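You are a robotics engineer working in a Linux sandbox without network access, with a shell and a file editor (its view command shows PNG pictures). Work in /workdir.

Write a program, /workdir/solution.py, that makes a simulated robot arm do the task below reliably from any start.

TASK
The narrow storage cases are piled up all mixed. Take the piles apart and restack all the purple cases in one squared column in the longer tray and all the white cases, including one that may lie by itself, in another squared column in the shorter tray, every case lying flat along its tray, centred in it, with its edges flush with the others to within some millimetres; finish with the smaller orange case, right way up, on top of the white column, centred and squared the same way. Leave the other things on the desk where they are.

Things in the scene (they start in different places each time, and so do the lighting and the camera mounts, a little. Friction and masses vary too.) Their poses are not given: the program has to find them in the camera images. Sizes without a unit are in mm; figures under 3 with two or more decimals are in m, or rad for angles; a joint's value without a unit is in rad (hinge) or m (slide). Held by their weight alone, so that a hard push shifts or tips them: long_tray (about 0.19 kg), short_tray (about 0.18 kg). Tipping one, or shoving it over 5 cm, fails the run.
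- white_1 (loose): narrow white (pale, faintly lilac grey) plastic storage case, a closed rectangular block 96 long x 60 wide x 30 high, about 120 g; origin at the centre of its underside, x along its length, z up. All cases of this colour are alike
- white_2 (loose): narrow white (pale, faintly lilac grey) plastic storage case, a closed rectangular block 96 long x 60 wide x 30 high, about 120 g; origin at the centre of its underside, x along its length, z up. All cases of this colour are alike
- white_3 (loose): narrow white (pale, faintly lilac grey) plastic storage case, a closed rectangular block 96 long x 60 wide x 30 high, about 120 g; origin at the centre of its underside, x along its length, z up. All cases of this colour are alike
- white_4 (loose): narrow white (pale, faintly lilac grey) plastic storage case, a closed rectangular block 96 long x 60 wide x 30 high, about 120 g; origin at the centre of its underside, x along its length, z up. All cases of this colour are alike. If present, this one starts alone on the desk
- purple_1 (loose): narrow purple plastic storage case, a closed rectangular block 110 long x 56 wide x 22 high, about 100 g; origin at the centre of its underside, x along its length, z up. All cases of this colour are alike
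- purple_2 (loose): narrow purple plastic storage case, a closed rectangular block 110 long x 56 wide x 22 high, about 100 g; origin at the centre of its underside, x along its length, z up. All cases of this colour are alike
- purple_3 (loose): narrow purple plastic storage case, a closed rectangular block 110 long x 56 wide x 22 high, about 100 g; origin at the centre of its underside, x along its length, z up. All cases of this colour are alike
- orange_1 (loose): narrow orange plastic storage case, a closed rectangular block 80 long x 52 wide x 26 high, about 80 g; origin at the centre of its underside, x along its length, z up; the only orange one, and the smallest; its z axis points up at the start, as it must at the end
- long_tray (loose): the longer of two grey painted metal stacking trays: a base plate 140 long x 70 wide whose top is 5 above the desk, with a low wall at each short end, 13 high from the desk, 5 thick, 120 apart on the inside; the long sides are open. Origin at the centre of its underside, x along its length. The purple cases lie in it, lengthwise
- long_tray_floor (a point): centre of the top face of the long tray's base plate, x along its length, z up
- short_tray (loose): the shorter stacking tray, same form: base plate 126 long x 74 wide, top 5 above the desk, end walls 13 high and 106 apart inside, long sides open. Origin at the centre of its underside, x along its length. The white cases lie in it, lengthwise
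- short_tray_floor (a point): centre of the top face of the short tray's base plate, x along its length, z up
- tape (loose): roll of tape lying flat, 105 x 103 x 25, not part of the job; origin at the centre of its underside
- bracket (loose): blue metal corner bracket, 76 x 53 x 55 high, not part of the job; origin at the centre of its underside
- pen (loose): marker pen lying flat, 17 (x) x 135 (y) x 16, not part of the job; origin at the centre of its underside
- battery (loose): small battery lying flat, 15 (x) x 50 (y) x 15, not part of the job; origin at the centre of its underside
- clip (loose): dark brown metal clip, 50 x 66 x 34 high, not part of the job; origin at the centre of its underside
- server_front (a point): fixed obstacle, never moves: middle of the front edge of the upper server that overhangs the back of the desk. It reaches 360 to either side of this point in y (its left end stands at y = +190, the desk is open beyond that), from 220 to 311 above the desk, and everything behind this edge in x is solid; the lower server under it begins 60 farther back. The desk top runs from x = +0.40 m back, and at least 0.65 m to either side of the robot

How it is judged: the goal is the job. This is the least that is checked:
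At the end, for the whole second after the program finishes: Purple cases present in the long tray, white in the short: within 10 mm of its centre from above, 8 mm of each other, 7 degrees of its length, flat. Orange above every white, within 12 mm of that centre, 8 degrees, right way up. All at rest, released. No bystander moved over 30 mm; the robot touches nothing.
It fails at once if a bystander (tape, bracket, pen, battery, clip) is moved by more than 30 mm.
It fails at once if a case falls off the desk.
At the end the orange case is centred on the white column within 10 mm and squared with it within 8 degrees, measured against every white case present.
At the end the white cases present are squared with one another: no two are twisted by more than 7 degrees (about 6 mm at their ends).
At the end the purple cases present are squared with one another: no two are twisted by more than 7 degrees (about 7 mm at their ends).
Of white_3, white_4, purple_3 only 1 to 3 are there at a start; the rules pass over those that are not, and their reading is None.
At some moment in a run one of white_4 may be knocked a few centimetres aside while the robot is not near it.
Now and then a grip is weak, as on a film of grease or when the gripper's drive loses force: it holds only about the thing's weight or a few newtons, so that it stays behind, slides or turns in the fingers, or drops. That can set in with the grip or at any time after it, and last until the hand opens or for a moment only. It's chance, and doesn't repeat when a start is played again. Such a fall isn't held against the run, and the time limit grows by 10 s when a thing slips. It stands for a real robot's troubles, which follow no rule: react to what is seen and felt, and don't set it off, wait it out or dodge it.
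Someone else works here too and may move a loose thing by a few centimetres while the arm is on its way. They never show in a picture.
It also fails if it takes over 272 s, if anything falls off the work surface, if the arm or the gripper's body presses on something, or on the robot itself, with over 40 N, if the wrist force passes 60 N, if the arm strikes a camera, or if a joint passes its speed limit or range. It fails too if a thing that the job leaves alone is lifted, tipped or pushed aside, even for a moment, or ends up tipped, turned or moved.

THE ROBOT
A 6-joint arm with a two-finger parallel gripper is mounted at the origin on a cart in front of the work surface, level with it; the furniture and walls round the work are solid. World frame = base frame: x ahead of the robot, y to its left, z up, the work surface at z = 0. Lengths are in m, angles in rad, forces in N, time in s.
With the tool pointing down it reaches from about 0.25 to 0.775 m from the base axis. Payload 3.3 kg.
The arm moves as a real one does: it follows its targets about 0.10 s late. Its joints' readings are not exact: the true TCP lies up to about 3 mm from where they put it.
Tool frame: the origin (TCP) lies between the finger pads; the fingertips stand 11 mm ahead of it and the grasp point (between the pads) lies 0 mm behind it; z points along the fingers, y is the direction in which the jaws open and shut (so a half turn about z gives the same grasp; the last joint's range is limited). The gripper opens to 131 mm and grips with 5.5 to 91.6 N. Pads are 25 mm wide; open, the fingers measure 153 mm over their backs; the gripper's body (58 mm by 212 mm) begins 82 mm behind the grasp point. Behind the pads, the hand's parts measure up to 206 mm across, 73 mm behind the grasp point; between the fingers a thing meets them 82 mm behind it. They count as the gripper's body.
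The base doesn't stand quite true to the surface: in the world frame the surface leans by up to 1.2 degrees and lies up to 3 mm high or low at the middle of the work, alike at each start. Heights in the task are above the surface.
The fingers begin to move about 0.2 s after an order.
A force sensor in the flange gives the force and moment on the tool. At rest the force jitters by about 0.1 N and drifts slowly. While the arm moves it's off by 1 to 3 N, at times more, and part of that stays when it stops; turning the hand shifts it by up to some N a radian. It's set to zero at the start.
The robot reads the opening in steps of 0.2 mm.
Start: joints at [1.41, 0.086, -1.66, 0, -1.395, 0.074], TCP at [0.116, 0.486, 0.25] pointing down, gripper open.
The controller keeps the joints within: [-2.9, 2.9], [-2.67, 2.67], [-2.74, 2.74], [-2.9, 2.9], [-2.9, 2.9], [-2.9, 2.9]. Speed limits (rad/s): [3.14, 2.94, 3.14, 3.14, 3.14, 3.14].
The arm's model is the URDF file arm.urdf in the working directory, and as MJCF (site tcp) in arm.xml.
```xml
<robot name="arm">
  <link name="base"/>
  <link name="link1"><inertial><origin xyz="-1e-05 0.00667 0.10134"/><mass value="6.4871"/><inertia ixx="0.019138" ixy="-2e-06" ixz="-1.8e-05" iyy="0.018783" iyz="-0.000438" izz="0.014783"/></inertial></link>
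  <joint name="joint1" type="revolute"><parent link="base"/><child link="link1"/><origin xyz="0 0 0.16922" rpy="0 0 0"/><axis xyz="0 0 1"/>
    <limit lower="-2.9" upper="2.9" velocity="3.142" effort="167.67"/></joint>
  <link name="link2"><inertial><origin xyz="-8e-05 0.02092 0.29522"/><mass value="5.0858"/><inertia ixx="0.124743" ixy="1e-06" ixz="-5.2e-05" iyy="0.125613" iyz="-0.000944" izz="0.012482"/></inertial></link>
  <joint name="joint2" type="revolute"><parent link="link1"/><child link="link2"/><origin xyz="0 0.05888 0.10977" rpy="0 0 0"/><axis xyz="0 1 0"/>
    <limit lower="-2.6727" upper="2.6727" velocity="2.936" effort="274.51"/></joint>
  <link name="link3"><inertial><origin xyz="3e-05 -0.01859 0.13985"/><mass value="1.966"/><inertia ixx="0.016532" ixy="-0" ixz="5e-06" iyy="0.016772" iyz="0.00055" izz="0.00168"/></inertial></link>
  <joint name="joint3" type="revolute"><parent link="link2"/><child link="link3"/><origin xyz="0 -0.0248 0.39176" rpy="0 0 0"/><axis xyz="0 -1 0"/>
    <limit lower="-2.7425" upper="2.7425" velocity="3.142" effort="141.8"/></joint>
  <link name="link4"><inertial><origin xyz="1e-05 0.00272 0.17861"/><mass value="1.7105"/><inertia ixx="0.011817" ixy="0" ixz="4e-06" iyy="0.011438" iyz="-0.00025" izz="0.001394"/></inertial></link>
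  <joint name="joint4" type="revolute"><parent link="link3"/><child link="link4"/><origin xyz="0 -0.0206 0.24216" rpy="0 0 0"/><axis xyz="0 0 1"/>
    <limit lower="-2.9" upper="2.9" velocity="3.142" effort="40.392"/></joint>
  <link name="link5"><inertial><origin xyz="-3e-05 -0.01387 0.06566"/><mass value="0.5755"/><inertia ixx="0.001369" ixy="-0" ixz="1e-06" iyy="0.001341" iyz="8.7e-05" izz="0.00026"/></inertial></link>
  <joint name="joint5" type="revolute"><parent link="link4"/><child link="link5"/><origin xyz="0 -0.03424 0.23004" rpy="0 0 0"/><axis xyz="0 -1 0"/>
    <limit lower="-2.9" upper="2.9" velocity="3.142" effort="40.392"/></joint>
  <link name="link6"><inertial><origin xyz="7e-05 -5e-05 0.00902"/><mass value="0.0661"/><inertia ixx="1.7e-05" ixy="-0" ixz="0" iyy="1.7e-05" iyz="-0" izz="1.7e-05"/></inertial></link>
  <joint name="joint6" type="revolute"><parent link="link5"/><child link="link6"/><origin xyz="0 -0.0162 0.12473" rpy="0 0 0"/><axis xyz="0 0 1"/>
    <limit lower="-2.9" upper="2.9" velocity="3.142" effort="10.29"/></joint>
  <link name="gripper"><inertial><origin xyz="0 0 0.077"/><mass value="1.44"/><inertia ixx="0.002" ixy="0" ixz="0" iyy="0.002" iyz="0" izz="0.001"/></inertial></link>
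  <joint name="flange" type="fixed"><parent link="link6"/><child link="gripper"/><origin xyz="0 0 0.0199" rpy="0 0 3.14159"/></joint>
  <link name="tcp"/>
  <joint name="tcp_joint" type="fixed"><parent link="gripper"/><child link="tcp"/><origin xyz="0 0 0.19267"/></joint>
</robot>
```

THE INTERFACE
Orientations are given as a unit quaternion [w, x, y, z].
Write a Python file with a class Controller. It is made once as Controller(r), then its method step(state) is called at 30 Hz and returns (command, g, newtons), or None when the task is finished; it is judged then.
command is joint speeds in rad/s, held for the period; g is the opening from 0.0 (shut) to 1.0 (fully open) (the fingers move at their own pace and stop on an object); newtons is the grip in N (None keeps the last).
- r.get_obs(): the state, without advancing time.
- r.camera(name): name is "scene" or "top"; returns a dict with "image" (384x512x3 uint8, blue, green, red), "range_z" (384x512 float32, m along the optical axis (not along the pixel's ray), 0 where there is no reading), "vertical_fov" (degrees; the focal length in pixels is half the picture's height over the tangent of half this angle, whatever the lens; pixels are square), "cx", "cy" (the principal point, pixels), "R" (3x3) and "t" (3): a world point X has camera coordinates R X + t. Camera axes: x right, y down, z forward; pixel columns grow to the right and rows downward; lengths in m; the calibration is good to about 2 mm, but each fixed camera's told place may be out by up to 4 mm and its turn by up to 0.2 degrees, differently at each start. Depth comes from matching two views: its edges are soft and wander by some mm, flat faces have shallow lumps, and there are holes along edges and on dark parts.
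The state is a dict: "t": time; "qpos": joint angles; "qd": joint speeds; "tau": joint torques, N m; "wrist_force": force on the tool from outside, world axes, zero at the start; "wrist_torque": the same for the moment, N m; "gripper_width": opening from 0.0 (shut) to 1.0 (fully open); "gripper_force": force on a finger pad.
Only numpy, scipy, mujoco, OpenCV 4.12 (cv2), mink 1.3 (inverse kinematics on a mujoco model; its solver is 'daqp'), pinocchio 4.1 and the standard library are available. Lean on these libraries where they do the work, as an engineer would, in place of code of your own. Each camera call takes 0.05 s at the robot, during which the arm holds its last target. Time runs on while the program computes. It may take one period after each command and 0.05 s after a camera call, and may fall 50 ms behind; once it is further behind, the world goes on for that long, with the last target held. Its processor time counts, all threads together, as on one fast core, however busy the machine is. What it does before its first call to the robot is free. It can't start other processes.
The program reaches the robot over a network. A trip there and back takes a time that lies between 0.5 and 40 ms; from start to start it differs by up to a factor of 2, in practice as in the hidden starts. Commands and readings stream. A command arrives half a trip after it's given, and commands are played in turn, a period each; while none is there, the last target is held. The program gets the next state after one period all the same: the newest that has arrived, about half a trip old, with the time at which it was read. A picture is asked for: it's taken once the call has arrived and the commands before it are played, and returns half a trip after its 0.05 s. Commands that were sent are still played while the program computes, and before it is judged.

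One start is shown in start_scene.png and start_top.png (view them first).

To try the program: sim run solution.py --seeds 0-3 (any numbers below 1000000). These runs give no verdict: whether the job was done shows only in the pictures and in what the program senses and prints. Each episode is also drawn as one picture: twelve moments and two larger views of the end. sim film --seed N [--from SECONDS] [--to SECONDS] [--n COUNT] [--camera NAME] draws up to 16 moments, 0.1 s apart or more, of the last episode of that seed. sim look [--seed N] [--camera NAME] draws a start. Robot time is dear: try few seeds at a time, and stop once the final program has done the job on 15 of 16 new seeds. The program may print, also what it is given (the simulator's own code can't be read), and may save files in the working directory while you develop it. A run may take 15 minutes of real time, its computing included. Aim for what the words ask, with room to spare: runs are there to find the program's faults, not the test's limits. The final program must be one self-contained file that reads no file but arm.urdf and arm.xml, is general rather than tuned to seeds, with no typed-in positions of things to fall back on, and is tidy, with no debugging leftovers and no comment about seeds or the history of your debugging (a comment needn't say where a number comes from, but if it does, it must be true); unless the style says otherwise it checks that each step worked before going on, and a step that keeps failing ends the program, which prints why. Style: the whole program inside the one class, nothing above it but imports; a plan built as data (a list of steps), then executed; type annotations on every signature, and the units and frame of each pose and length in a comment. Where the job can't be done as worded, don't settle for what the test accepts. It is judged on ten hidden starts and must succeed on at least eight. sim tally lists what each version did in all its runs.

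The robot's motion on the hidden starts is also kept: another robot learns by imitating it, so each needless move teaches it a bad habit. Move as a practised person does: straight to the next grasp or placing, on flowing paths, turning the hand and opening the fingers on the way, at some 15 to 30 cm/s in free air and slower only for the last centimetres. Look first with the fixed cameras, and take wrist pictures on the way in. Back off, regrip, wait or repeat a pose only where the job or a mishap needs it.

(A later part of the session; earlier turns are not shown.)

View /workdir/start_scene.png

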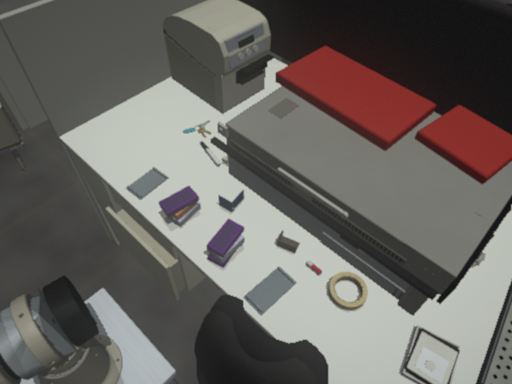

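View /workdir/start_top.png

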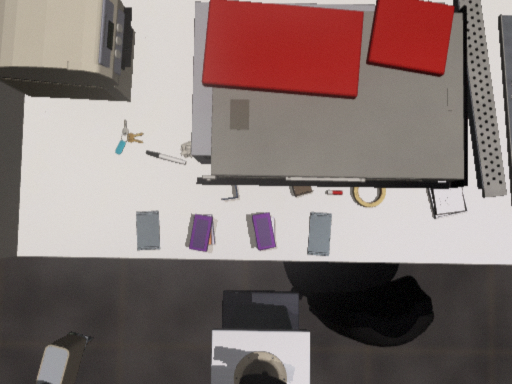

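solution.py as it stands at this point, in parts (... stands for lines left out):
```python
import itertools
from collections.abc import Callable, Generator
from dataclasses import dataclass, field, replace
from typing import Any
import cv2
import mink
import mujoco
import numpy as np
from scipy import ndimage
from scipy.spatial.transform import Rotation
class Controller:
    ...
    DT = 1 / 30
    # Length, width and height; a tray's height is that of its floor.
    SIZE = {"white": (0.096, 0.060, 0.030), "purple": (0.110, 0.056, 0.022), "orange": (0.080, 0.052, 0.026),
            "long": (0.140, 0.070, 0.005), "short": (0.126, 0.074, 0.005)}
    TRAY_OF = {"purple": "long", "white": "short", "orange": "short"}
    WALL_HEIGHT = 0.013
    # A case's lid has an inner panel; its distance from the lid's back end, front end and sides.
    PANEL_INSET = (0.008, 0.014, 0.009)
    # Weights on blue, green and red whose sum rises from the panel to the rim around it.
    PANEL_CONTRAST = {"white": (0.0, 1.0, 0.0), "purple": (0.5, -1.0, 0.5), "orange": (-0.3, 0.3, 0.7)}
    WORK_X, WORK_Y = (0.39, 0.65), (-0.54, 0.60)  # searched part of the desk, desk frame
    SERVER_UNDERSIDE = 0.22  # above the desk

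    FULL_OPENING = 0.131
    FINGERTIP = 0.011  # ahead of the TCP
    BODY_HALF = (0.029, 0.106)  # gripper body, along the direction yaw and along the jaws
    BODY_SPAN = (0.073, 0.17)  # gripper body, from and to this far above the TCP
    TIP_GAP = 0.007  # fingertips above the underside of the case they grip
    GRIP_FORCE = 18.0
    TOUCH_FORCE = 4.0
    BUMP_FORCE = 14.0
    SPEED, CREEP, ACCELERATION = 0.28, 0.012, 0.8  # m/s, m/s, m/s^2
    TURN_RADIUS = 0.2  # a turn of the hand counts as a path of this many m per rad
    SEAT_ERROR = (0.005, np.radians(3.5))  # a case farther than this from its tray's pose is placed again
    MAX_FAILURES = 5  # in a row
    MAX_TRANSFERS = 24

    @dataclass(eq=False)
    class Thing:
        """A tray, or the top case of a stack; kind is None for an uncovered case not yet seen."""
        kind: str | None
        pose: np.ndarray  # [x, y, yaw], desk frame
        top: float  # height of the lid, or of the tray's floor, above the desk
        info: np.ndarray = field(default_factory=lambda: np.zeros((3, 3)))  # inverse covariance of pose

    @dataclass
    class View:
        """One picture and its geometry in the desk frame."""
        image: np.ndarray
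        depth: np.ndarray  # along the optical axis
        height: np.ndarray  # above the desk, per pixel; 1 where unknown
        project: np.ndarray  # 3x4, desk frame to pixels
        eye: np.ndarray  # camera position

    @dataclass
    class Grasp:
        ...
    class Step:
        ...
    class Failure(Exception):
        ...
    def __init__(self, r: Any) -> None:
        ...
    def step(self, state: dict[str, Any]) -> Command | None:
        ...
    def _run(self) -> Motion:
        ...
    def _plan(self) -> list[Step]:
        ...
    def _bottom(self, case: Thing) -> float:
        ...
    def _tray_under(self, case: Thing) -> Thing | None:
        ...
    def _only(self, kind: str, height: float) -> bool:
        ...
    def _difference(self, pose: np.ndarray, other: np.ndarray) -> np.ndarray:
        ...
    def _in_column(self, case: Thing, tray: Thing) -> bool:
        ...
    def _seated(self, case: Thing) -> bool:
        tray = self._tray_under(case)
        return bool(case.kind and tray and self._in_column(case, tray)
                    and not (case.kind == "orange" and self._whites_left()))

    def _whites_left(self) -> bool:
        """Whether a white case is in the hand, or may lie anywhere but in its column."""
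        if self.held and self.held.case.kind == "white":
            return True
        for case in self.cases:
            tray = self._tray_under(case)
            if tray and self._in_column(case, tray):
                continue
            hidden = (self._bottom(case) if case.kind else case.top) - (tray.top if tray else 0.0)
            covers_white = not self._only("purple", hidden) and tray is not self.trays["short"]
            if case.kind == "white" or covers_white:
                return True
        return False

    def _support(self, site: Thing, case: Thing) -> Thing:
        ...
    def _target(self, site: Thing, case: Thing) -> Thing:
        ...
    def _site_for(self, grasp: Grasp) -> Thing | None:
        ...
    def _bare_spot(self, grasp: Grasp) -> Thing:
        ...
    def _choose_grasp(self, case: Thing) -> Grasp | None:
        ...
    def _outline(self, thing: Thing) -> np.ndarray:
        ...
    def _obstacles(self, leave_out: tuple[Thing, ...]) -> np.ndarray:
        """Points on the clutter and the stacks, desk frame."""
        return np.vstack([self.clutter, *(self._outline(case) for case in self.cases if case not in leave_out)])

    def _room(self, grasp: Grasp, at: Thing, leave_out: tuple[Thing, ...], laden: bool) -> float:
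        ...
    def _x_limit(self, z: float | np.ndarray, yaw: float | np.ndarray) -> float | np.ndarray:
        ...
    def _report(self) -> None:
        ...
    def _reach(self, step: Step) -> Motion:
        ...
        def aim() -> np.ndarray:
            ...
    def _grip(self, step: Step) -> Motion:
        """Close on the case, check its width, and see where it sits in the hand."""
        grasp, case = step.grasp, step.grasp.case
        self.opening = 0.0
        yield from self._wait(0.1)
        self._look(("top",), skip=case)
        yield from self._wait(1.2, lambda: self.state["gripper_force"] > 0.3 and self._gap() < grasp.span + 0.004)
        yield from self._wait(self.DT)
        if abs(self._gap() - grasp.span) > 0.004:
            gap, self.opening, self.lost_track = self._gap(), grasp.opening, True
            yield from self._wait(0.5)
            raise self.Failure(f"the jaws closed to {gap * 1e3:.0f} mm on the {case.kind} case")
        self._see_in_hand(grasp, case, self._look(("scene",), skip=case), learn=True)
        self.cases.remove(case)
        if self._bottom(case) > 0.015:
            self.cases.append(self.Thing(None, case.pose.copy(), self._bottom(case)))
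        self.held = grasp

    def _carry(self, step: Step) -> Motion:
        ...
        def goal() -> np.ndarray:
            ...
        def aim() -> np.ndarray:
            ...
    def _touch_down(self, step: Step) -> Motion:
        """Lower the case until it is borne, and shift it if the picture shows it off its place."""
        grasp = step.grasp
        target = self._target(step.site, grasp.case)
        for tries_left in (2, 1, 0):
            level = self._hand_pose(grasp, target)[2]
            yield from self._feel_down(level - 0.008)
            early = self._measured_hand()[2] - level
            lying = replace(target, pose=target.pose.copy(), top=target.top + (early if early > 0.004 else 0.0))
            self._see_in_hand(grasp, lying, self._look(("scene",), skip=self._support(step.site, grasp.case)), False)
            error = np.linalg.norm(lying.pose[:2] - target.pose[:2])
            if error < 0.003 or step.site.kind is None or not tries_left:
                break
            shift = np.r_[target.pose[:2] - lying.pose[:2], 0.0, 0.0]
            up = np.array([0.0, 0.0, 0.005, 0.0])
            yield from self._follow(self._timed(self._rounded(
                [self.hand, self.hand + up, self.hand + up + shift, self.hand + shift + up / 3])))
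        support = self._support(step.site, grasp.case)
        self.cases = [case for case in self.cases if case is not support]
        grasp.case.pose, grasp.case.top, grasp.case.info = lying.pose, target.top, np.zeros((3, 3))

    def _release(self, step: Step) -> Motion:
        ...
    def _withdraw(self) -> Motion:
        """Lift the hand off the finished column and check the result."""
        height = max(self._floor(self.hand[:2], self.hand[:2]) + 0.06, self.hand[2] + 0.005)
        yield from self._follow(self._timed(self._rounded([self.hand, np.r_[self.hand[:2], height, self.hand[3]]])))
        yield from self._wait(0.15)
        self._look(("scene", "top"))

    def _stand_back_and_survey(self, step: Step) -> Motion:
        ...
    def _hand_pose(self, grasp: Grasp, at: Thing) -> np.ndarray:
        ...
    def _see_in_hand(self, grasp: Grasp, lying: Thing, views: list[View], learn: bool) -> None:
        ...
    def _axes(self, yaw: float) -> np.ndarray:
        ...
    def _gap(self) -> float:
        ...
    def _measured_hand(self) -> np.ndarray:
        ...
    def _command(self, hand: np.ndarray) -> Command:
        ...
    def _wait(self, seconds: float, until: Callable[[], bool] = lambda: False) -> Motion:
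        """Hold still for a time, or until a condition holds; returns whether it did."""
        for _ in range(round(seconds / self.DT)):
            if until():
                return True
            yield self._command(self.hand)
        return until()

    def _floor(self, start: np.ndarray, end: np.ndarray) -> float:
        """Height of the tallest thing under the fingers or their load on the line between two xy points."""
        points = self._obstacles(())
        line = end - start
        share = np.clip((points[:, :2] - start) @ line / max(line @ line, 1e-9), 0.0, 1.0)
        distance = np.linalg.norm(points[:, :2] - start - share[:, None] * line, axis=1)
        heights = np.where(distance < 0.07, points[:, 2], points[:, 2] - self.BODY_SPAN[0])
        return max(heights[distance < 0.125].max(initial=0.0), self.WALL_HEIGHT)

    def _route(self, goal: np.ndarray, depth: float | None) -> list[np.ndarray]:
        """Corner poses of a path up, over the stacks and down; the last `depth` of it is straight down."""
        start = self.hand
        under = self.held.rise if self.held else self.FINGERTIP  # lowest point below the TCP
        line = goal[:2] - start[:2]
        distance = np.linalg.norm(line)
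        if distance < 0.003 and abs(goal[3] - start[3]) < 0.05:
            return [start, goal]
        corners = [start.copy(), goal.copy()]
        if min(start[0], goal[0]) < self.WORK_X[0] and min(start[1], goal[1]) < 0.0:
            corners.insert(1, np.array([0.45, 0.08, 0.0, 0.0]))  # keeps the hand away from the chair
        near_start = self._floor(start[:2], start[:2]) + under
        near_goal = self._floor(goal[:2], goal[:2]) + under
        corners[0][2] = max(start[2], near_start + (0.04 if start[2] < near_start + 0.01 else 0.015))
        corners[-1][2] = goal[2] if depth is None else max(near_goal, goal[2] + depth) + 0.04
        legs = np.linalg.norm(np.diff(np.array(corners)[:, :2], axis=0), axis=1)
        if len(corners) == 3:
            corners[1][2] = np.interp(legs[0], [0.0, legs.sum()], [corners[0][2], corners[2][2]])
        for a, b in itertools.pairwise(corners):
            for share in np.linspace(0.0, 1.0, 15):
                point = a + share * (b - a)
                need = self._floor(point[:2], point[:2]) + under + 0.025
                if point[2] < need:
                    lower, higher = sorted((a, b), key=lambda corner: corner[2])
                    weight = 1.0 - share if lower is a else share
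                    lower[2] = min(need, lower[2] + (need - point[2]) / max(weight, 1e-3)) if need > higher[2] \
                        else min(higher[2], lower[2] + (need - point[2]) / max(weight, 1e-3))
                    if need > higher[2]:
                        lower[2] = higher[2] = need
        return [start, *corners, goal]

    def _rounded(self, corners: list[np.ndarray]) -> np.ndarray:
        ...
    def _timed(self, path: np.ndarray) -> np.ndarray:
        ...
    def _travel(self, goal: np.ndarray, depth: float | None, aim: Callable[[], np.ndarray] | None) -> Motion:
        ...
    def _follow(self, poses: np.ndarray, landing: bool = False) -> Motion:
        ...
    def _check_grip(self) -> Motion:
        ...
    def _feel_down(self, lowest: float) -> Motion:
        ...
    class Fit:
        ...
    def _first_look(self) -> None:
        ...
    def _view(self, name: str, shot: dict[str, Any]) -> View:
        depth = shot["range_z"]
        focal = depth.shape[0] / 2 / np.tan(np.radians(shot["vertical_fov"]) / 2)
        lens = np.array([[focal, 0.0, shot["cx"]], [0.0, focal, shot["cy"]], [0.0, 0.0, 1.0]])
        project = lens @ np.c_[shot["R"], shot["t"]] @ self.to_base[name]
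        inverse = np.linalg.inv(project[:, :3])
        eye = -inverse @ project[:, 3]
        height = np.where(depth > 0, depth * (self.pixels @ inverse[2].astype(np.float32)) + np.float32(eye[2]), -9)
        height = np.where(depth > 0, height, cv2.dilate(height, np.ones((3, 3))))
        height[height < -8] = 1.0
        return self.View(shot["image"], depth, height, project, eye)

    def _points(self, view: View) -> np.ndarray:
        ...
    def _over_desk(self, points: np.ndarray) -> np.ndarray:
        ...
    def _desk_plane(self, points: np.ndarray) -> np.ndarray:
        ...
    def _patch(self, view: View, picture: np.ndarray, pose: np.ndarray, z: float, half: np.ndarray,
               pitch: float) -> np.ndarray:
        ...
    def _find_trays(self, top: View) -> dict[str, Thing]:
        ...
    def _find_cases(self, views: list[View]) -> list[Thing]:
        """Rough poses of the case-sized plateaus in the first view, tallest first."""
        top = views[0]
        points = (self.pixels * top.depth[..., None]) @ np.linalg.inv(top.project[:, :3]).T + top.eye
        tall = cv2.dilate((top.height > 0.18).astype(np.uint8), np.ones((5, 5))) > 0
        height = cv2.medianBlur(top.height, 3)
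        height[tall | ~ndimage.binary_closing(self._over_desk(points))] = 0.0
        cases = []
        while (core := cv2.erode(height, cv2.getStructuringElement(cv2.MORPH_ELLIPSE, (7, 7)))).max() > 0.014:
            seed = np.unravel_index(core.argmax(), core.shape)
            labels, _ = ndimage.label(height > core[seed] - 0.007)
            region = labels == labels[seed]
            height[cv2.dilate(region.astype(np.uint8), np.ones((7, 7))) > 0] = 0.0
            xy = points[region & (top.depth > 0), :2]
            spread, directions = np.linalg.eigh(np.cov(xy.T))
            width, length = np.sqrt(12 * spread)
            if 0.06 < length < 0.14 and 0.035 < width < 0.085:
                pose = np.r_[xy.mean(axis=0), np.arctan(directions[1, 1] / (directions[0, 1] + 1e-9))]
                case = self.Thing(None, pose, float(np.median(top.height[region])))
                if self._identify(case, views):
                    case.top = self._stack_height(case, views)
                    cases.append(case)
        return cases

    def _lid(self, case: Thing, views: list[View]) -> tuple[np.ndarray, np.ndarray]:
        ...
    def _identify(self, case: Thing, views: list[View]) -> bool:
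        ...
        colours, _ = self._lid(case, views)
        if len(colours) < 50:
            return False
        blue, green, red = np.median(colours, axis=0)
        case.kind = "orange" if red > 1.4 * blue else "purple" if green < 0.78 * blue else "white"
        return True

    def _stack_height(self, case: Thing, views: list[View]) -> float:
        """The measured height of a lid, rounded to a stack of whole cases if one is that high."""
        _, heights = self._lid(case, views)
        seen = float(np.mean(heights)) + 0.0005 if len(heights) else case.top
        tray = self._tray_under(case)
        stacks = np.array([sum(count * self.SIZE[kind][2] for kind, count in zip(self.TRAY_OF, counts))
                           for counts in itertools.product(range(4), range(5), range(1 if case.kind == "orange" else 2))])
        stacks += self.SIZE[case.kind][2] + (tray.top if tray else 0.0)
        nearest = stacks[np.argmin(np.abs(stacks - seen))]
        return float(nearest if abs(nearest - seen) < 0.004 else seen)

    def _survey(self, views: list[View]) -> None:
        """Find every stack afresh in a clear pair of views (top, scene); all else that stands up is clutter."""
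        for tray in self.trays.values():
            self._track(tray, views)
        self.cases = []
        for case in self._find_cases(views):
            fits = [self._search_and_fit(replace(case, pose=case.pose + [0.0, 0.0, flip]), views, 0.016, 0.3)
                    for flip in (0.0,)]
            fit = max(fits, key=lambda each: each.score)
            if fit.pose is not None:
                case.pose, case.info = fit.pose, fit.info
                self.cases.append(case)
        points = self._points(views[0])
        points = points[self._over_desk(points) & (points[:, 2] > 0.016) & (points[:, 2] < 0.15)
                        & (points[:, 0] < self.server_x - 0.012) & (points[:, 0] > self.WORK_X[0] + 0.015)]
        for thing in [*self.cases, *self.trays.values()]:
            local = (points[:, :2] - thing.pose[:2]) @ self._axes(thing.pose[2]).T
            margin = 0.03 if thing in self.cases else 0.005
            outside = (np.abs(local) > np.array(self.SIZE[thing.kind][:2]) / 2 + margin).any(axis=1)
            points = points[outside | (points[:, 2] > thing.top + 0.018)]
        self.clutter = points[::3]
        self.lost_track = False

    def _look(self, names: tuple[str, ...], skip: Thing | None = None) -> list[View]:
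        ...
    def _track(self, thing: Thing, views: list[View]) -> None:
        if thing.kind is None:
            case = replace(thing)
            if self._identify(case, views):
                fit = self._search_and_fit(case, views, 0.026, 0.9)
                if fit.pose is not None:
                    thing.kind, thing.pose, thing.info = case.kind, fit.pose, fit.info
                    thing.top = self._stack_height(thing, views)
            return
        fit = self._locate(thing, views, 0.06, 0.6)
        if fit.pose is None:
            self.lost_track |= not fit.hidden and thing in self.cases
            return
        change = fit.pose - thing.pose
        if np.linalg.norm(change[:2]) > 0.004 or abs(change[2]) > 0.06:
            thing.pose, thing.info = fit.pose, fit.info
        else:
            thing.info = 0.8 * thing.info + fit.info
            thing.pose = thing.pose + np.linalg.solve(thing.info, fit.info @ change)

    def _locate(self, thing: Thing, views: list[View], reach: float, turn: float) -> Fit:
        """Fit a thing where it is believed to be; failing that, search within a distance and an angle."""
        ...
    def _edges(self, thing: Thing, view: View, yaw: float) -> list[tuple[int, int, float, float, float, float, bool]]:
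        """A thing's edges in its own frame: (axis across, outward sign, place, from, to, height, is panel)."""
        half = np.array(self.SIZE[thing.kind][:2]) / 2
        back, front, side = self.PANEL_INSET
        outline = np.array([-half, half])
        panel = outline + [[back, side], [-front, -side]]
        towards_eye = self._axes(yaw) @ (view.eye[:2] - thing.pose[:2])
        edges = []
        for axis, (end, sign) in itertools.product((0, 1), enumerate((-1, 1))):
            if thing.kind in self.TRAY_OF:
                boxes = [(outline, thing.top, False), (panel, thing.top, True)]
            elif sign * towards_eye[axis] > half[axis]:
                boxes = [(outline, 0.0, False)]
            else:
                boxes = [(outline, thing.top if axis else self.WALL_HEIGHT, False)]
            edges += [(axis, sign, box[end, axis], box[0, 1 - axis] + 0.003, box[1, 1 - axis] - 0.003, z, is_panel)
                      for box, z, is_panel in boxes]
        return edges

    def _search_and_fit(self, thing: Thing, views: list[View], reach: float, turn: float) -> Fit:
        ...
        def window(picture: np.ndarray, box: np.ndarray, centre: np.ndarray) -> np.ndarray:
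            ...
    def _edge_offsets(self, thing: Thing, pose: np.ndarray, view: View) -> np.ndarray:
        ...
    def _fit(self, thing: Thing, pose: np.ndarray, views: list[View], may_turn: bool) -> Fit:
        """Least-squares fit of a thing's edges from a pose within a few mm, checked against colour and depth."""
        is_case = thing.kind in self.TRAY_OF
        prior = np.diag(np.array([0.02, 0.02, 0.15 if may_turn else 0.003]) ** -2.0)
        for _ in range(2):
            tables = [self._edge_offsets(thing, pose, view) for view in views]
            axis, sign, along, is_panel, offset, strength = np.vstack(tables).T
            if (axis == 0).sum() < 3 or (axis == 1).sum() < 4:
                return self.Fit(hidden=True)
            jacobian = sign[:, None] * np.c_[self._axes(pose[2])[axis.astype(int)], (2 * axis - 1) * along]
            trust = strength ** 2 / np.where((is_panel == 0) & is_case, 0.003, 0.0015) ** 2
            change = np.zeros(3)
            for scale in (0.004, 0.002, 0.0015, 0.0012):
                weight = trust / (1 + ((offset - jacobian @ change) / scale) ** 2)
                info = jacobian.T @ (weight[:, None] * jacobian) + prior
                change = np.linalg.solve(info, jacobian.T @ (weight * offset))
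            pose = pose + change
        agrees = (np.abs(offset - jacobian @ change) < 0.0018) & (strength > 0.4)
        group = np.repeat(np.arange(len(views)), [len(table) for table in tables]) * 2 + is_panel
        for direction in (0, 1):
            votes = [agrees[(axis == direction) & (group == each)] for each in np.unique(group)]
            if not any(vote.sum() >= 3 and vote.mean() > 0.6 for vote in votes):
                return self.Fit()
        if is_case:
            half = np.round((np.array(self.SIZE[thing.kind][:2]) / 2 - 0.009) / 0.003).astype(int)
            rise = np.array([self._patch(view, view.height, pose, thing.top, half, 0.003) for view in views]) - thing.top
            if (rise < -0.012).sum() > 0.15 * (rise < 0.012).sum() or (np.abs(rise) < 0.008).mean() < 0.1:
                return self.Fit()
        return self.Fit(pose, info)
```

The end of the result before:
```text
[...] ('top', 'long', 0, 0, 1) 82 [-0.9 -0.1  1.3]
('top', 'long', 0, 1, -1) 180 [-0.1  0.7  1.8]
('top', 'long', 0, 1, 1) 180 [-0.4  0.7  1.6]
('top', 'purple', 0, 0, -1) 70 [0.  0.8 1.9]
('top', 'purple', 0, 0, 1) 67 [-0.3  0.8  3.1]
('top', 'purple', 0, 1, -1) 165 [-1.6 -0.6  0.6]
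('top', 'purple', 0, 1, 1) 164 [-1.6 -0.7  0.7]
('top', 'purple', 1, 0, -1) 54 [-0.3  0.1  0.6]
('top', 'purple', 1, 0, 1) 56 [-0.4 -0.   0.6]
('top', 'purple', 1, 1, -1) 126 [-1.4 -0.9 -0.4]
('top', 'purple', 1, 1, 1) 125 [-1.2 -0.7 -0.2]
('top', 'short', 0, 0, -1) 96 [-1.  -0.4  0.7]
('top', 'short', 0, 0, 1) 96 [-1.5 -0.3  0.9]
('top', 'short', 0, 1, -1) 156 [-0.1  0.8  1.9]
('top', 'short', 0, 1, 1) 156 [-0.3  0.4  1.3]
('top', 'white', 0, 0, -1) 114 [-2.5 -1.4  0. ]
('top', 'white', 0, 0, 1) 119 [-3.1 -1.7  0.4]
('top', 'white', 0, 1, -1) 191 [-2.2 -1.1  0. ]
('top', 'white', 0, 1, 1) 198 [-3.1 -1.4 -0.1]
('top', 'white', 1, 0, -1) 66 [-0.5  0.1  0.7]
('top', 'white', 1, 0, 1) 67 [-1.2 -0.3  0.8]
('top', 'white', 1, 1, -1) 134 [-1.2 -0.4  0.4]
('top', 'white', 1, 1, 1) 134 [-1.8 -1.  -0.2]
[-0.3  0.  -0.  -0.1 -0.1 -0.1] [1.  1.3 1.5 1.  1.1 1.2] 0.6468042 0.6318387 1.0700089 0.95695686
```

```bash
cd /workdir; cat > ed.py <<'E'
def rep(a,b,f='/workdir/solution.py'):
    s=open(f).read(); assert s.count(a)==1,(s.count(a),a); open(f,'w').write(s.replace(a,b))
def between(a,b,new,f='/workdir/solution.py'):
    s=open(f).read(); assert s.count(a)==1,(s.count(a),a); i=s.index(a); j=s.index(b,i); open(f,'w').write(s[:i]+new+s[j:])
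E
python - <<'E'
from ed import *
rep("(0.008, 0.014, 0.009)","(0.008, 0.014, 0.010)")
between("        for a, b in itertools.pairwise(corners):\n            for share","        return [start, *corners, goal]",'''        for leg in itertools.pairwise(corners):
            lower, higher = sorted(leg, key=lambda corner: corner[2])
            shares = np.linspace(1 / 15, 1.0, 15)
            spots = higher[:2] + shares[:, None] * (lower - higher)[:2]
            needs = np.array([self._floor(spot) for spot in spots]) + under + 0.025
            higher[2] = max(higher[2], needs.max())
            lower[2] = max(lower[2], np.max(higher[2] + (needs - higher[2]) / shares))
''')
between("    def _floor(","        heights = np.where",'''    def _floor(self, xy: np.ndarray) -> float:
        """The height that the fingers and their load must clear at a place."""
        points = self._obstacles(())
        distance = np.linalg.norm(points[:, :2] - xy, axis=1)
''')
rep("self._floor(start[:2], start[:2])","self._floor(start[:2])");rep("self._floor(goal[:2], goal[:2])","self._floor(goal[:2])");rep("self._floor(self.hand[:2], self.hand[:2])","self._floor(self.hand[:2])")
rep("thing.top if axis else self.WALL_HEIGHT, False)]","thing.top if axis else (thing.top + self.WALL_HEIGHT) / 2, False)]")
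rep("< 0.0018) &","< (0.0018 if is_case else 0.0024)) &")
rep('''            fits = [self._search_and_fit(replace(case, pose=case.pose + [0.0, 0.0, flip]), views, 0.016, 0.3)
                    for flip in (0.0,)]''','''            flips = (0.0, np.pi) if abs(case.pose[2]) > 1.0 else (0.0,)
            fits = [self._search_and_fit(replace(case, pose=case.pose + [0.0, 0.0, flip]), views, 0.016, 0.3)
                    for flip in flips]''')
rep('''                    case.top = self._stack_height(case, views)
                    cases.append(case)''','''                    self._measure_height(case, views)
                    cases.append(case)''')
between("    def _stack_height(","        tray = self._tray_under(case)\n        stacks",'''    def _measure_height(self, case: Thing, views: list[View]) -> None:
        """Update a lid's height: the mean of its readings, rounded to a stack of whole cases if one is that high."""
        for view in views:
            _, heights = self._lid(case, [view])
            if len(heights) > 150:
                case.readings.setdefault(view.name, []).append(float(heights.mean()))
        if not case.readings:
            return
        seen = np.mean([np.mean(heights) for heights in case.readings.values()])
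''')
rep("        return float(nearest if abs(nearest - seen) < 0.004 else seen)","        case.top = float(nearest if abs(nearest - seen) < 0.004 else seen)")
rep("                    thing.top = self._stack_height(thing, views)\n","                    self._measure_height(thing, views)\n")
rep("# inverse covariance of pose\n","# inverse covariance of pose\n        readings: dict[str, list[float]] = field(default_factory=dict)  # of top, by their source\n")
rep('''desk frame."""
        image: np.ndarray''','''desk frame."""
        name: str
        image: np.ndarray''')
rep('self.View(shot["image"]','self.View(name, shot["image"]')
rep('''                case.pose, case.info = fit.pose, fit.info
''','''                case.pose, case.info, case.readings = fit.pose, fit.info, {}
                self._measure_height(case, views)
''')
rep('''self.Thing(None, case.pose.copy(), self._bottom(case)))''','''self.Thing(None, case.pose.copy(), self._bottom(case),
                                         readings={"case above": [self._bottom(case)]}))''')
rep('''        grasp.case.pose, grasp.case.top, grasp.case.info = lying.pose, target.top, np.zeros((3, 3))''','''        grasp.case = self.Thing(target.kind, lying.pose, target.top)''')
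rep('''            thing.pose = thing.pose + np.linalg.solve(thing.info, fit.info @ change)
''','''            thing.pose = thing.pose + np.linalg.solve(thing.info, fit.info @ change)
        if thing.readings:
            self._measure_height(thing, views)
''')
E
cat > dev.py <<'E'
import sys, pickle, time, os, numpy as np
sys.path.insert(0,'/workdir')
import solution
U=np.array([1e3,1e3,57.3])
def f(p): return np.round(np.asarray(p,float),1).tolist()
class Rec:
    def __init__(s,r,o): s.r=r; s.o=o
    def camera(s,n):
        c=s.r.camera(n); s.o.pics.append((n,s.o.state['t'],c)); return c
class Controller(solution.Controller):
    def __init__(s,r):
        s.pics=[]; s.log=[]; s.lines=[]; s.ev=[]; s.raw=r; super().__init__(Rec(r,s))
    def say(s,*a): s.lines.append(f"{s.state['t']:6.2f} [{len(s.pics)-1}] "+' '.join(map(str,a)))
    def d(s,t): return f"{t.kind}{f(t.pose*U)}@{t.top*1e3:.0f}"
    def _plan(s):
        p=super()._plan()
        s.say('PLAN',[x.action.__name__ for x in p][:1],*( [s.d(p[0].grasp.case),'->',s.d(p[0].site),round(p[0].grasp.turn,2),p[0].grasp.slide] if p and p[0].grasp else []),'|',*[s.d(t) for t in s.cases]); return p
    def _track(s,t,v):
        k,p,z,l=t.kind,t.pose.copy(),t.top,s.lost_track; super()._track(t,v); e=(t.pose-p)*U
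        s.ev.append(('track',len(s.pics)-1,k,p,z,t.kind,t.pose.copy(),t.top))
        if k!=t.kind or np.abs(e).max()>1.5 or abs(z-t.top)>1e-3 or l!=s.lost_track: s.say('  track',v[0].name,k,f(e),s.d(t),'LOST' if l!=s.lost_track else '')
    def _see_in_hand(s,g,l,v,learn):
        p=l.pose.copy(); o=s.offset.copy(); super()._see_in_hand(g,l,v,learn)
        s.ev.append(('hand',len(s.pics)-1,l.kind,p,l.top,l.kind,l.pose.copy(),l.top))
        s.say('  inhand','pick' if learn else 'PLACE',f((l.pose-p)*U),'off',f(s.offset*1e3),'NOFIT' if (o==s.offset).all() else '','slide',f(g.slide*1e3),'dz',f((s._measured_hand()[2]-s._bottom(l)-g.rise)*1e3),'F',f(s.state['wrist_force']))
    def step(s,st):
        t=time.process_time(); c=super().step(st); s.log.append((st,s.hand.copy(),s.opening,time.process_time()-t,s.held is not None))
        if c is None:
            for n in('top','scene'): s.r.camera(n)
            i=len(os.listdir('runs')); print('run',i)
            pickle.dump(dict(pics=s.pics,log=s.log,ev=s.ev,to_base=s.to_base,desk=s.desk,trays={k:t.pose for k,t in s.trays.items()},cases=[(t.kind,t.pose,t.top) for t in s.cases]),open(f'runs/{i}.pkl','wb'))
            open(f'logs/{i}.txt','w').write('\n'.join(s.lines)+'\n')
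        return c
E
mkdir -p runs logs; sim run dev.py --seeds 1; cat logs/0.txt
```

```text
seed 1: stopped at 75.49 s: the program stopped with an error, or used up its computing time (75.49 s, 0.23 s of it while the program computed)
  peaks (forces smoothed over 0.04 s; joint_speed as a share of its limit): {'wrist_N': 31.08, 'joint_speed': 0.34}; upsets: ['white_4 knocked at 38.6 s']
  printed:
    Traceback (most recent call last):
      File "/workdir/dev.py", line 31, in step
        pickle.dump(dict(pics=s.pics,log=s.log,ev=s.ev,to_base=s.to_base,desk=s.desk,trays={k:t.pose for k,t in s.trays.items()},cases=[(t.kind,t.pose,t.top) for t in s.cases]),open(f'runs/{i}.pkl','wb'))
        ~~~~~~~~~~~^^^^^^^^^^^^^^^^^^^^^^^^^^^^^^^^^^^^^^^^^^^^^^^^^^^^^^^^^^^^^^^^^^^^^^^^^^^^^^^^^^^^^^^^^^^^^^^^^^^^^^^^^^^^^^^^^^^^^^^^^^^^^^^^^^^^^^^^^^^^^^^^^^^^^^^^^^^^^^^^^^^^^^^^^^^^^^^^^^^^^^^^^
    OSError: [Errno 27] File too large
    23.3 s: the white case is not where it was
    Done: purple on top at 71 mm, 0.4 mm and 0.1 degrees off its tray
    Done: orange on top at 151 mm, 0.2 mm and 0.6 degrees off its tray
    run 0
seed 1 drawn, picture: /workdir/pics/film_14_1.png
1 run
cat: logs/0.txt: No such file or directory
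```

View /workdir/pics/film_14_1.png

```bash
cd /workdir; ls -la runs; df -h . | tail -1; rm runs/*
python - <<'E'
from ed import *
between("            i=len(os.listdir('runs'))","        return c",'''            i=len(os.listdir('logs')); print('run',i); os.makedirs(f'runs/{i}',exist_ok=True)
            open(f'logs/{i}.txt','w').write('\\n'.join(s.lines)+'\\n')
            for j,p in enumerate(s.pics): pickle.dump(p,open(f'runs/{i}/{j}.pkl','wb'))
            pickle.dump(dict(n=len(s.pics),log=s.log,ev=s.ev,to_base=s.to_base,desk=s.desk,trays={k:t.pose for k,t in s.trays.items()},cases=[(t.kind,t.pose,t.top) for t in s.cases]),open(f'runs/{i}/m.pkl','wb'))
''','/workdir/dev.py')
E
sim run dev.py --seeds 1; cat logs/0.txt
```

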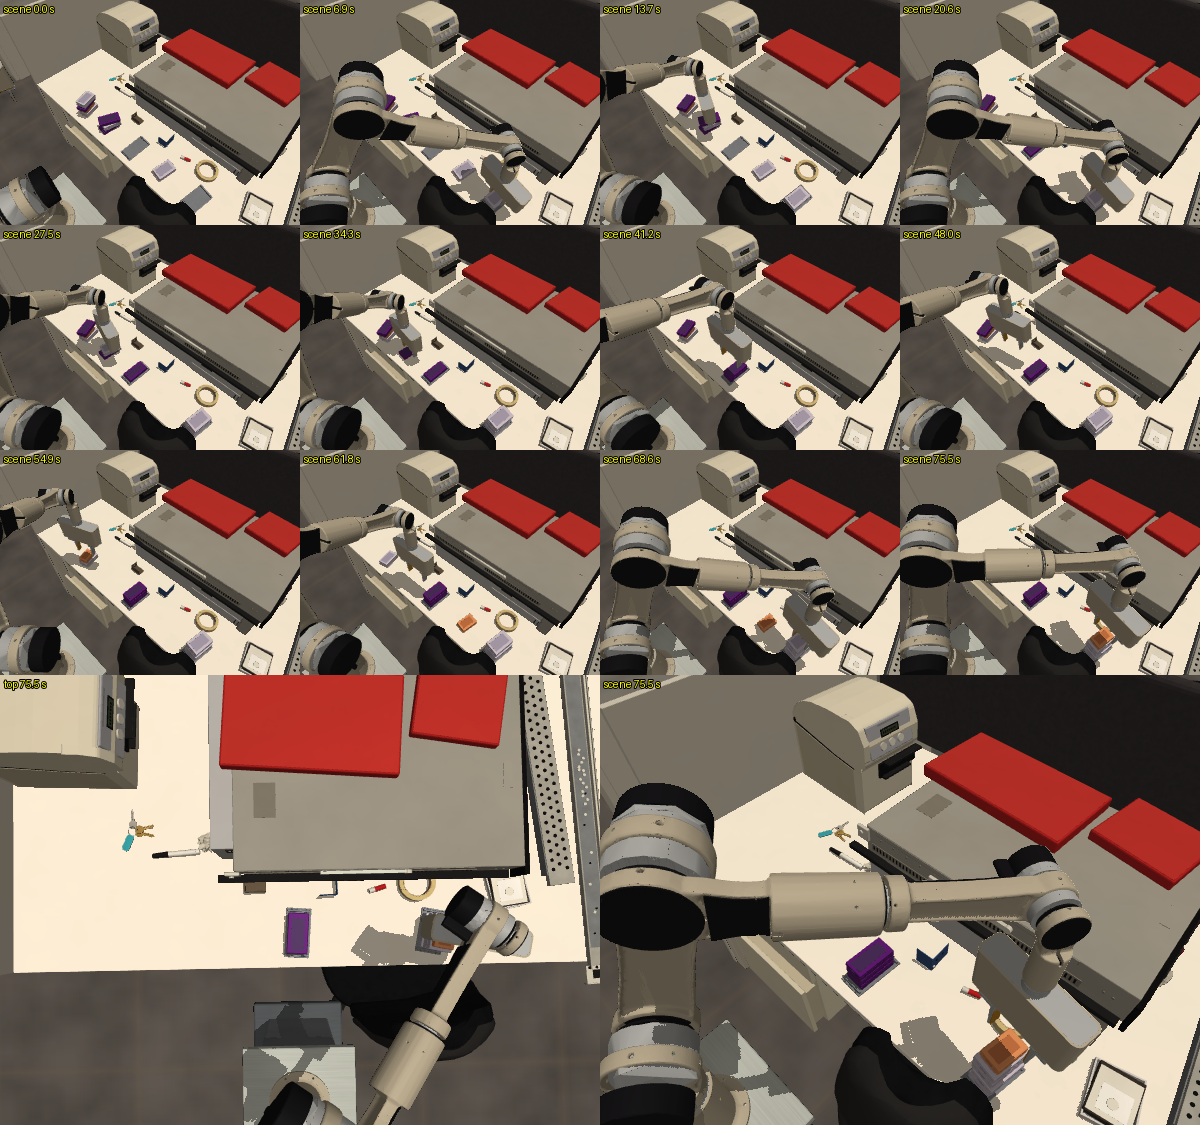

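```text
total 65544
drwxr-xr-x 2 agent agent     4096 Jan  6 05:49 .
drwxr-xr-x 6 agent agent     4096 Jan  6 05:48 ..
-rw-r--r-- 1 agent agent 67108864 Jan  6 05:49 0.pkl
/dev/vda        252G  2.1G   80G   3% /
seed 1: ran (72.17 s, 0.27 s of it while the program computed)
  peaks (forces smoothed over 0.04 s; joint_speed as a share of its limit): {'wrist_N': 30.18, 'joint_speed': 0.34}; upsets: ['white_4 knocked at 38.6 s']
  printed:
    Done: purple on top at 71 mm, 0.9 mm and 0.1 degrees off its tray
    Done: orange on top at 151 mm, 0.6 mm and 0.1 degrees off its tray
    run 0
seed 1 drawn, picture: /workdir/pics/film_15_1.png
1 run
  0.00 [1]   track top long [4.4, -3.1, 0.1] long[476.4, -1.2, -4.3]@5 
  0.00 [1]   track top short [4.0, -4.5, -0.0] short[473.9, -382.1, -11.4]@5 
  0.00 [1] PLAN ['_reach'] white[474.1, 378.7, 13.9]@108 -> short[473.9, -382.1, -11.4]@5 0.0 0.0 | white[474.1, 378.7, 13.9]@108 purple[482.1, 197.4, -27.5]@74 white[478.8, -192.4, -12.7]@30
  3.23 [4]   inhand pick [-3.5, 3.2, 0.0] off [-1.2, 0.0, -1.0, -5.0]  slide 3.3 dz 0.0 F [-6.5, 0.1, 3.6]
  6.29 [5]   track scene None [0.1, -4.0, 6.9] purple[470.6, 377.9, 20.8]@78 
  7.28 [6]   track scene purple [0.0, 0.0, 0.0] purple[470.6, 377.9, 20.8]@78 LOST
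  7.28 [6]   inhand PLACE [4.3, 2.9, 0.0] off [-1.9, 0.3, -3.0, -0.2]  slide 0.4 dz 0.9 F [-9.7, 3.5, 22.7]
  8.08 [7]   inhand PLACE [-0.8, 0.6, 0.0] off [-1.9, 0.3, -3.1, -0.0]  slide 0.5 dz 1.0 F [-8.9, 3.0, 11.0]
  8.45 [8] PLAN ['_stand_back_and_survey'] | purple[482.1, 197.4, -27.5]@74 white[478.8, -192.4, -12.6]@30 purple[469.9, 378.2, 20.7]@78 white[473.0, -381.5, -11.3]@35
 11.58 [10] PLAN ['_reach'] purple[482.0, 197.5, -27.7]@74 -> long[476.8, -1.1, -4.3]@5 -0.0 0.0 | purple[469.7, 379.7, 21.3]@74 purple[482.0, 197.5, -27.7]@74 white[472.3, -381.4, -10.6]@35 white[478.7, -192.5, -12.6]@30
 12.74 [11]   track scene purple [1.0, 0.8, -0.2] purple[470.7, 380.4, 21.1]@78 
 13.88 [13]   inhand pick [-0.1, -0.9, -0.0] off [-0.3, 1.2, -2.9, 1.1]  slide -1.5 dz 0.0 F [-9.1, 2.8, 4.0]
 15.01 [14]   track scene None [-0.4, -2.8, 13.3] white[481.6, 193.9, -14.5]@52 
 16.07 [15]   track scene white [3.1, 1.0, -3.9] white[484.7, 194.9, -18.4]@52 
 16.07 [15]   inhand PLACE [0.6, 0.1, 0.0] off [-0.3, 1.1, -2.9, 1.1]  slide -1.3 dz 0.1 F [-10.5, 4.5, 28.0]
 16.44 [16] PLAN ['_reach'] white[478.8, -192.4, -12.7]@30 -> short[474.0, -382.1, -11.2]@5 0.0 0.0 | purple[470.3, 378.7, 21.0]@78 white[472.5, -381.3, -10.6]@35 white[478.8, -192.4, -12.7]@30 white[484.3, 194.6, -18.7]@52 purple[477.4, -1.0, -4.2]@27
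 18.64 [19]   inhand pick [0.2, 0.4, 0.0] off [-0.4, 1.2, -2.9, 1.1]  slide 0.7 dz 0.0 F [-8.4, 1.1, 5.6]
 20.73 [21]   inhand PLACE [1.2, -0.4, 0.0] off [-0.4, 1.2, -2.9, 1.2]  slide 0.1 dz 0.3 F [-10.1, 3.5, 20.8]
 21.10 [22] PLAN ['_reach'] white[484.2, 194.4, -18.3]@52 -> short[474.0, -382.1, -11.2]@5 0.0 0.0 | purple[470.2, 378.4, 20.8]@78 white[484.2, 194.4, -18.3]@52 purple[477.6, -0.9, -4.0]@27 white[474.3, -382.0, -10.8]@65
 24.73 [25]   inhand pick [1.1, 1.3, -0.0] off [-0.8, 0.8, -3.0, 0.7]  slide 0.3 dz 0.0 F [-9.7, 2.9, 7.4]
 28.09 [27]   inhand PLACE [1.4, -0.8, 0.0] off [-0.8, 0.8, -3.0, 0.7]  slide -0.7 dz 0.8 F [-9.6, 3.9, 18.5]
 28.19 [28]   track top None [-6.9, 1.5, 10.8] purple[478.5, 197.3, -7.6]@22 
 28.45 [28] PLAN ['_reach'] purple[478.5, 197.3, -7.6]@22 -> long[476.9, -0.9, -4.1]@5 -0.0 0.0 | purple[470.1, 378.1, 20.8]@78 purple[477.6, -1.0, -4.0]@27 purple[478.5, 197.3, -7.6]@22 white[475.5, -382.7, -10.9]@95
 32.02 [31]   inhand pick [-0.0, 0.4, -0.0] off [-0.8, 0.9, -3.0, 0.7]  slide 0.6 dz 0.0 F [-8.2, 1.8, 0.9]
 34.12 [33]   inhand PLACE [1.4, -0.2, 0.0] off [-0.9, 0.9, -3.0, 0.7]  slide -0.1 dz 0.2 F [-11.5, 2.8, 30.5]
 34.48 [34] PLAN ['_reach'] purple[470.3, 378.1, 20.9]@78 -> long[476.9, -0.8, -4.1]@5 0.0 0.0 | purple[470.3, 378.1, 20.9]@78 white[475.1, -382.5, -10.9]@95 purple[478.7, -1.1, -4.0]@49
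 37.35 [37]   inhand pick [0.0, -0.1, 0.0] off [-1.0, 0.8, -3.0, 0.8]  slide 0.7 dz 0.0 F [-5.4, -1.1, 4.2]
 39.08 [38]   track scene white [-2.8, -4.8, -0.1] white[472.3, -387.3, -10.9]@95 
 39.08 [38]   track scene None [-2.1, 0.3, -2.6] orange[468.2, 378.2, 18.5]@56 
 40.08 [39]   inhand PLACE [0.7, 0.0, 0.0] off [-1.0, 0.8, -3.0, 0.8]  slide 0.7 dz 0.5 F [-11.8, 3.4, 28.0]
 40.45 [40] PLAN ['_reach'] white[471.8, -387.5, -11.2]@95 -> short[473.9, -381.8, -11.4]@5 -0.0 0.0 | white[471.8, -387.5, -11.2]@95 orange[468.2, 378.4, 18.0]@56 purple[478.7, -1.0, -3.9]@71
 43.35 [43]   inhand pick [0.2, -0.5, 0.0] off [-1.0, 0.8, -3.0, 0.8]  slide 0.2 dz 0.0 F [-8.0, 2.5, 4.2]
 45.01 [45]   track scene purple [0.0, 0.0, 0.0] purple[478.2, -1.0, -3.9]@71 LOST
 45.01 [45]   inhand PLACE [0.6, -0.1, -0.0] off [-1.0, 0.8, -3.0, 0.8]  slide 0.2 dz -0.1 F [-9.6, 3.5, 17.7]
 45.38 [46] PLAN ['_stand_back_and_survey'] | orange[468.2, 378.4, 18.2]@56 purple[478.1, -0.9, -3.8]@71 white[474.5, -381.9, -11.4]@95
 48.51 [48] PLAN ['_reach'] orange[468.1, 378.4, 17.5]@56 -> None[475.6, -210.0, -11.3]@0 -0.0 0.0 | white[473.9, -381.8, -11.8]@95 purple[478.3, -1.0, -3.9]@71 orange[468.1, 378.4, 17.5]@56
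 51.20 [51]   inhand pick [-1.4, 0.9, 0.0] off [-0.8, 1.1, -3.0, 0.7]  slide 1.1 dz 0.0 F [-5.3, 0.4, 3.5]
 54.96 [53]   inhand PLACE [2.1, -0.2, 0.0] off [-0.9, 1.1, -3.0, 0.7]  slide -0.0 dz 0.7 F [-10.4, 6.6, 28.8]
 55.06 [54]   track top None [6.4, -1.0, -5.7] white[473.1, 378.2, 12.6]@30 
 55.33 [54] PLAN ['_reach'] white[473.1, 378.2, 12.6]@30 -> short[473.8, -381.9, -11.2]@5 -0.0 0.0 | white[474.0, -381.8, -11.7]@95 purple[478.4, -1.0, -4.0]@71 white[473.1, 378.2, 12.6]@30 orange[477.7, -210.2, -11.3]@26
 59.19 [57]   inhand pick [-2.9, 0.7, 0.0] off [-0.7, 1.3, -3.1, 0.5]  slide 3.1 dz 0.0 F [-6.8, -0.3, 5.5]
 63.36 [59]   inhand PLACE [3.7, -0.9, 0.0] off [-0.7, 1.3, -3.1, 0.5]  slide -0.0 dz 1.1 F [-7.7, 4.9, 16.1]
 64.09 [60]   inhand PLACE [-0.8, 0.1, 0.0] off [-0.7, 1.3, -3.1, 0.5]  slide -0.0 dz 1.1 F [-8.1, 3.6, 11.5]
 64.46 [61] PLAN ['_reach'] orange[477.5, -210.3, -11.5]@26 -> short[473.8, -381.9, -11.0]@5 -0.0 0.0 | purple[478.4, -1.0, -4.0]@71 orange[477.5, -210.3, -11.5]@26 white[473.2, -381.7, -11.4]@125
 66.85 [64]   inhand pick [0.2, -0.0, 0.0] off [-0.7, 1.3, -3.1, 0.5]  slide 0.5 dz 0.0 F [-8.5, 2.1, 4.9]
 69.18 [66]   inhand PLACE [0.9, -0.6, 0.0] off [-0.7, 1.3, -3.1, 0.5]  slide -0.0 dz 0.3 F [-9.9, 2.9, 16.0]
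 69.54 [67] PLAN [] | purple[478.4, -1.0, -3.9]@71 orange[474.2, -382.4, -11.6]@151
 70.51 [69] PLAN [] | purple[478.4, -1.0, -3.9]@71 orange[474.3, -382.4, -11.1]@151
```

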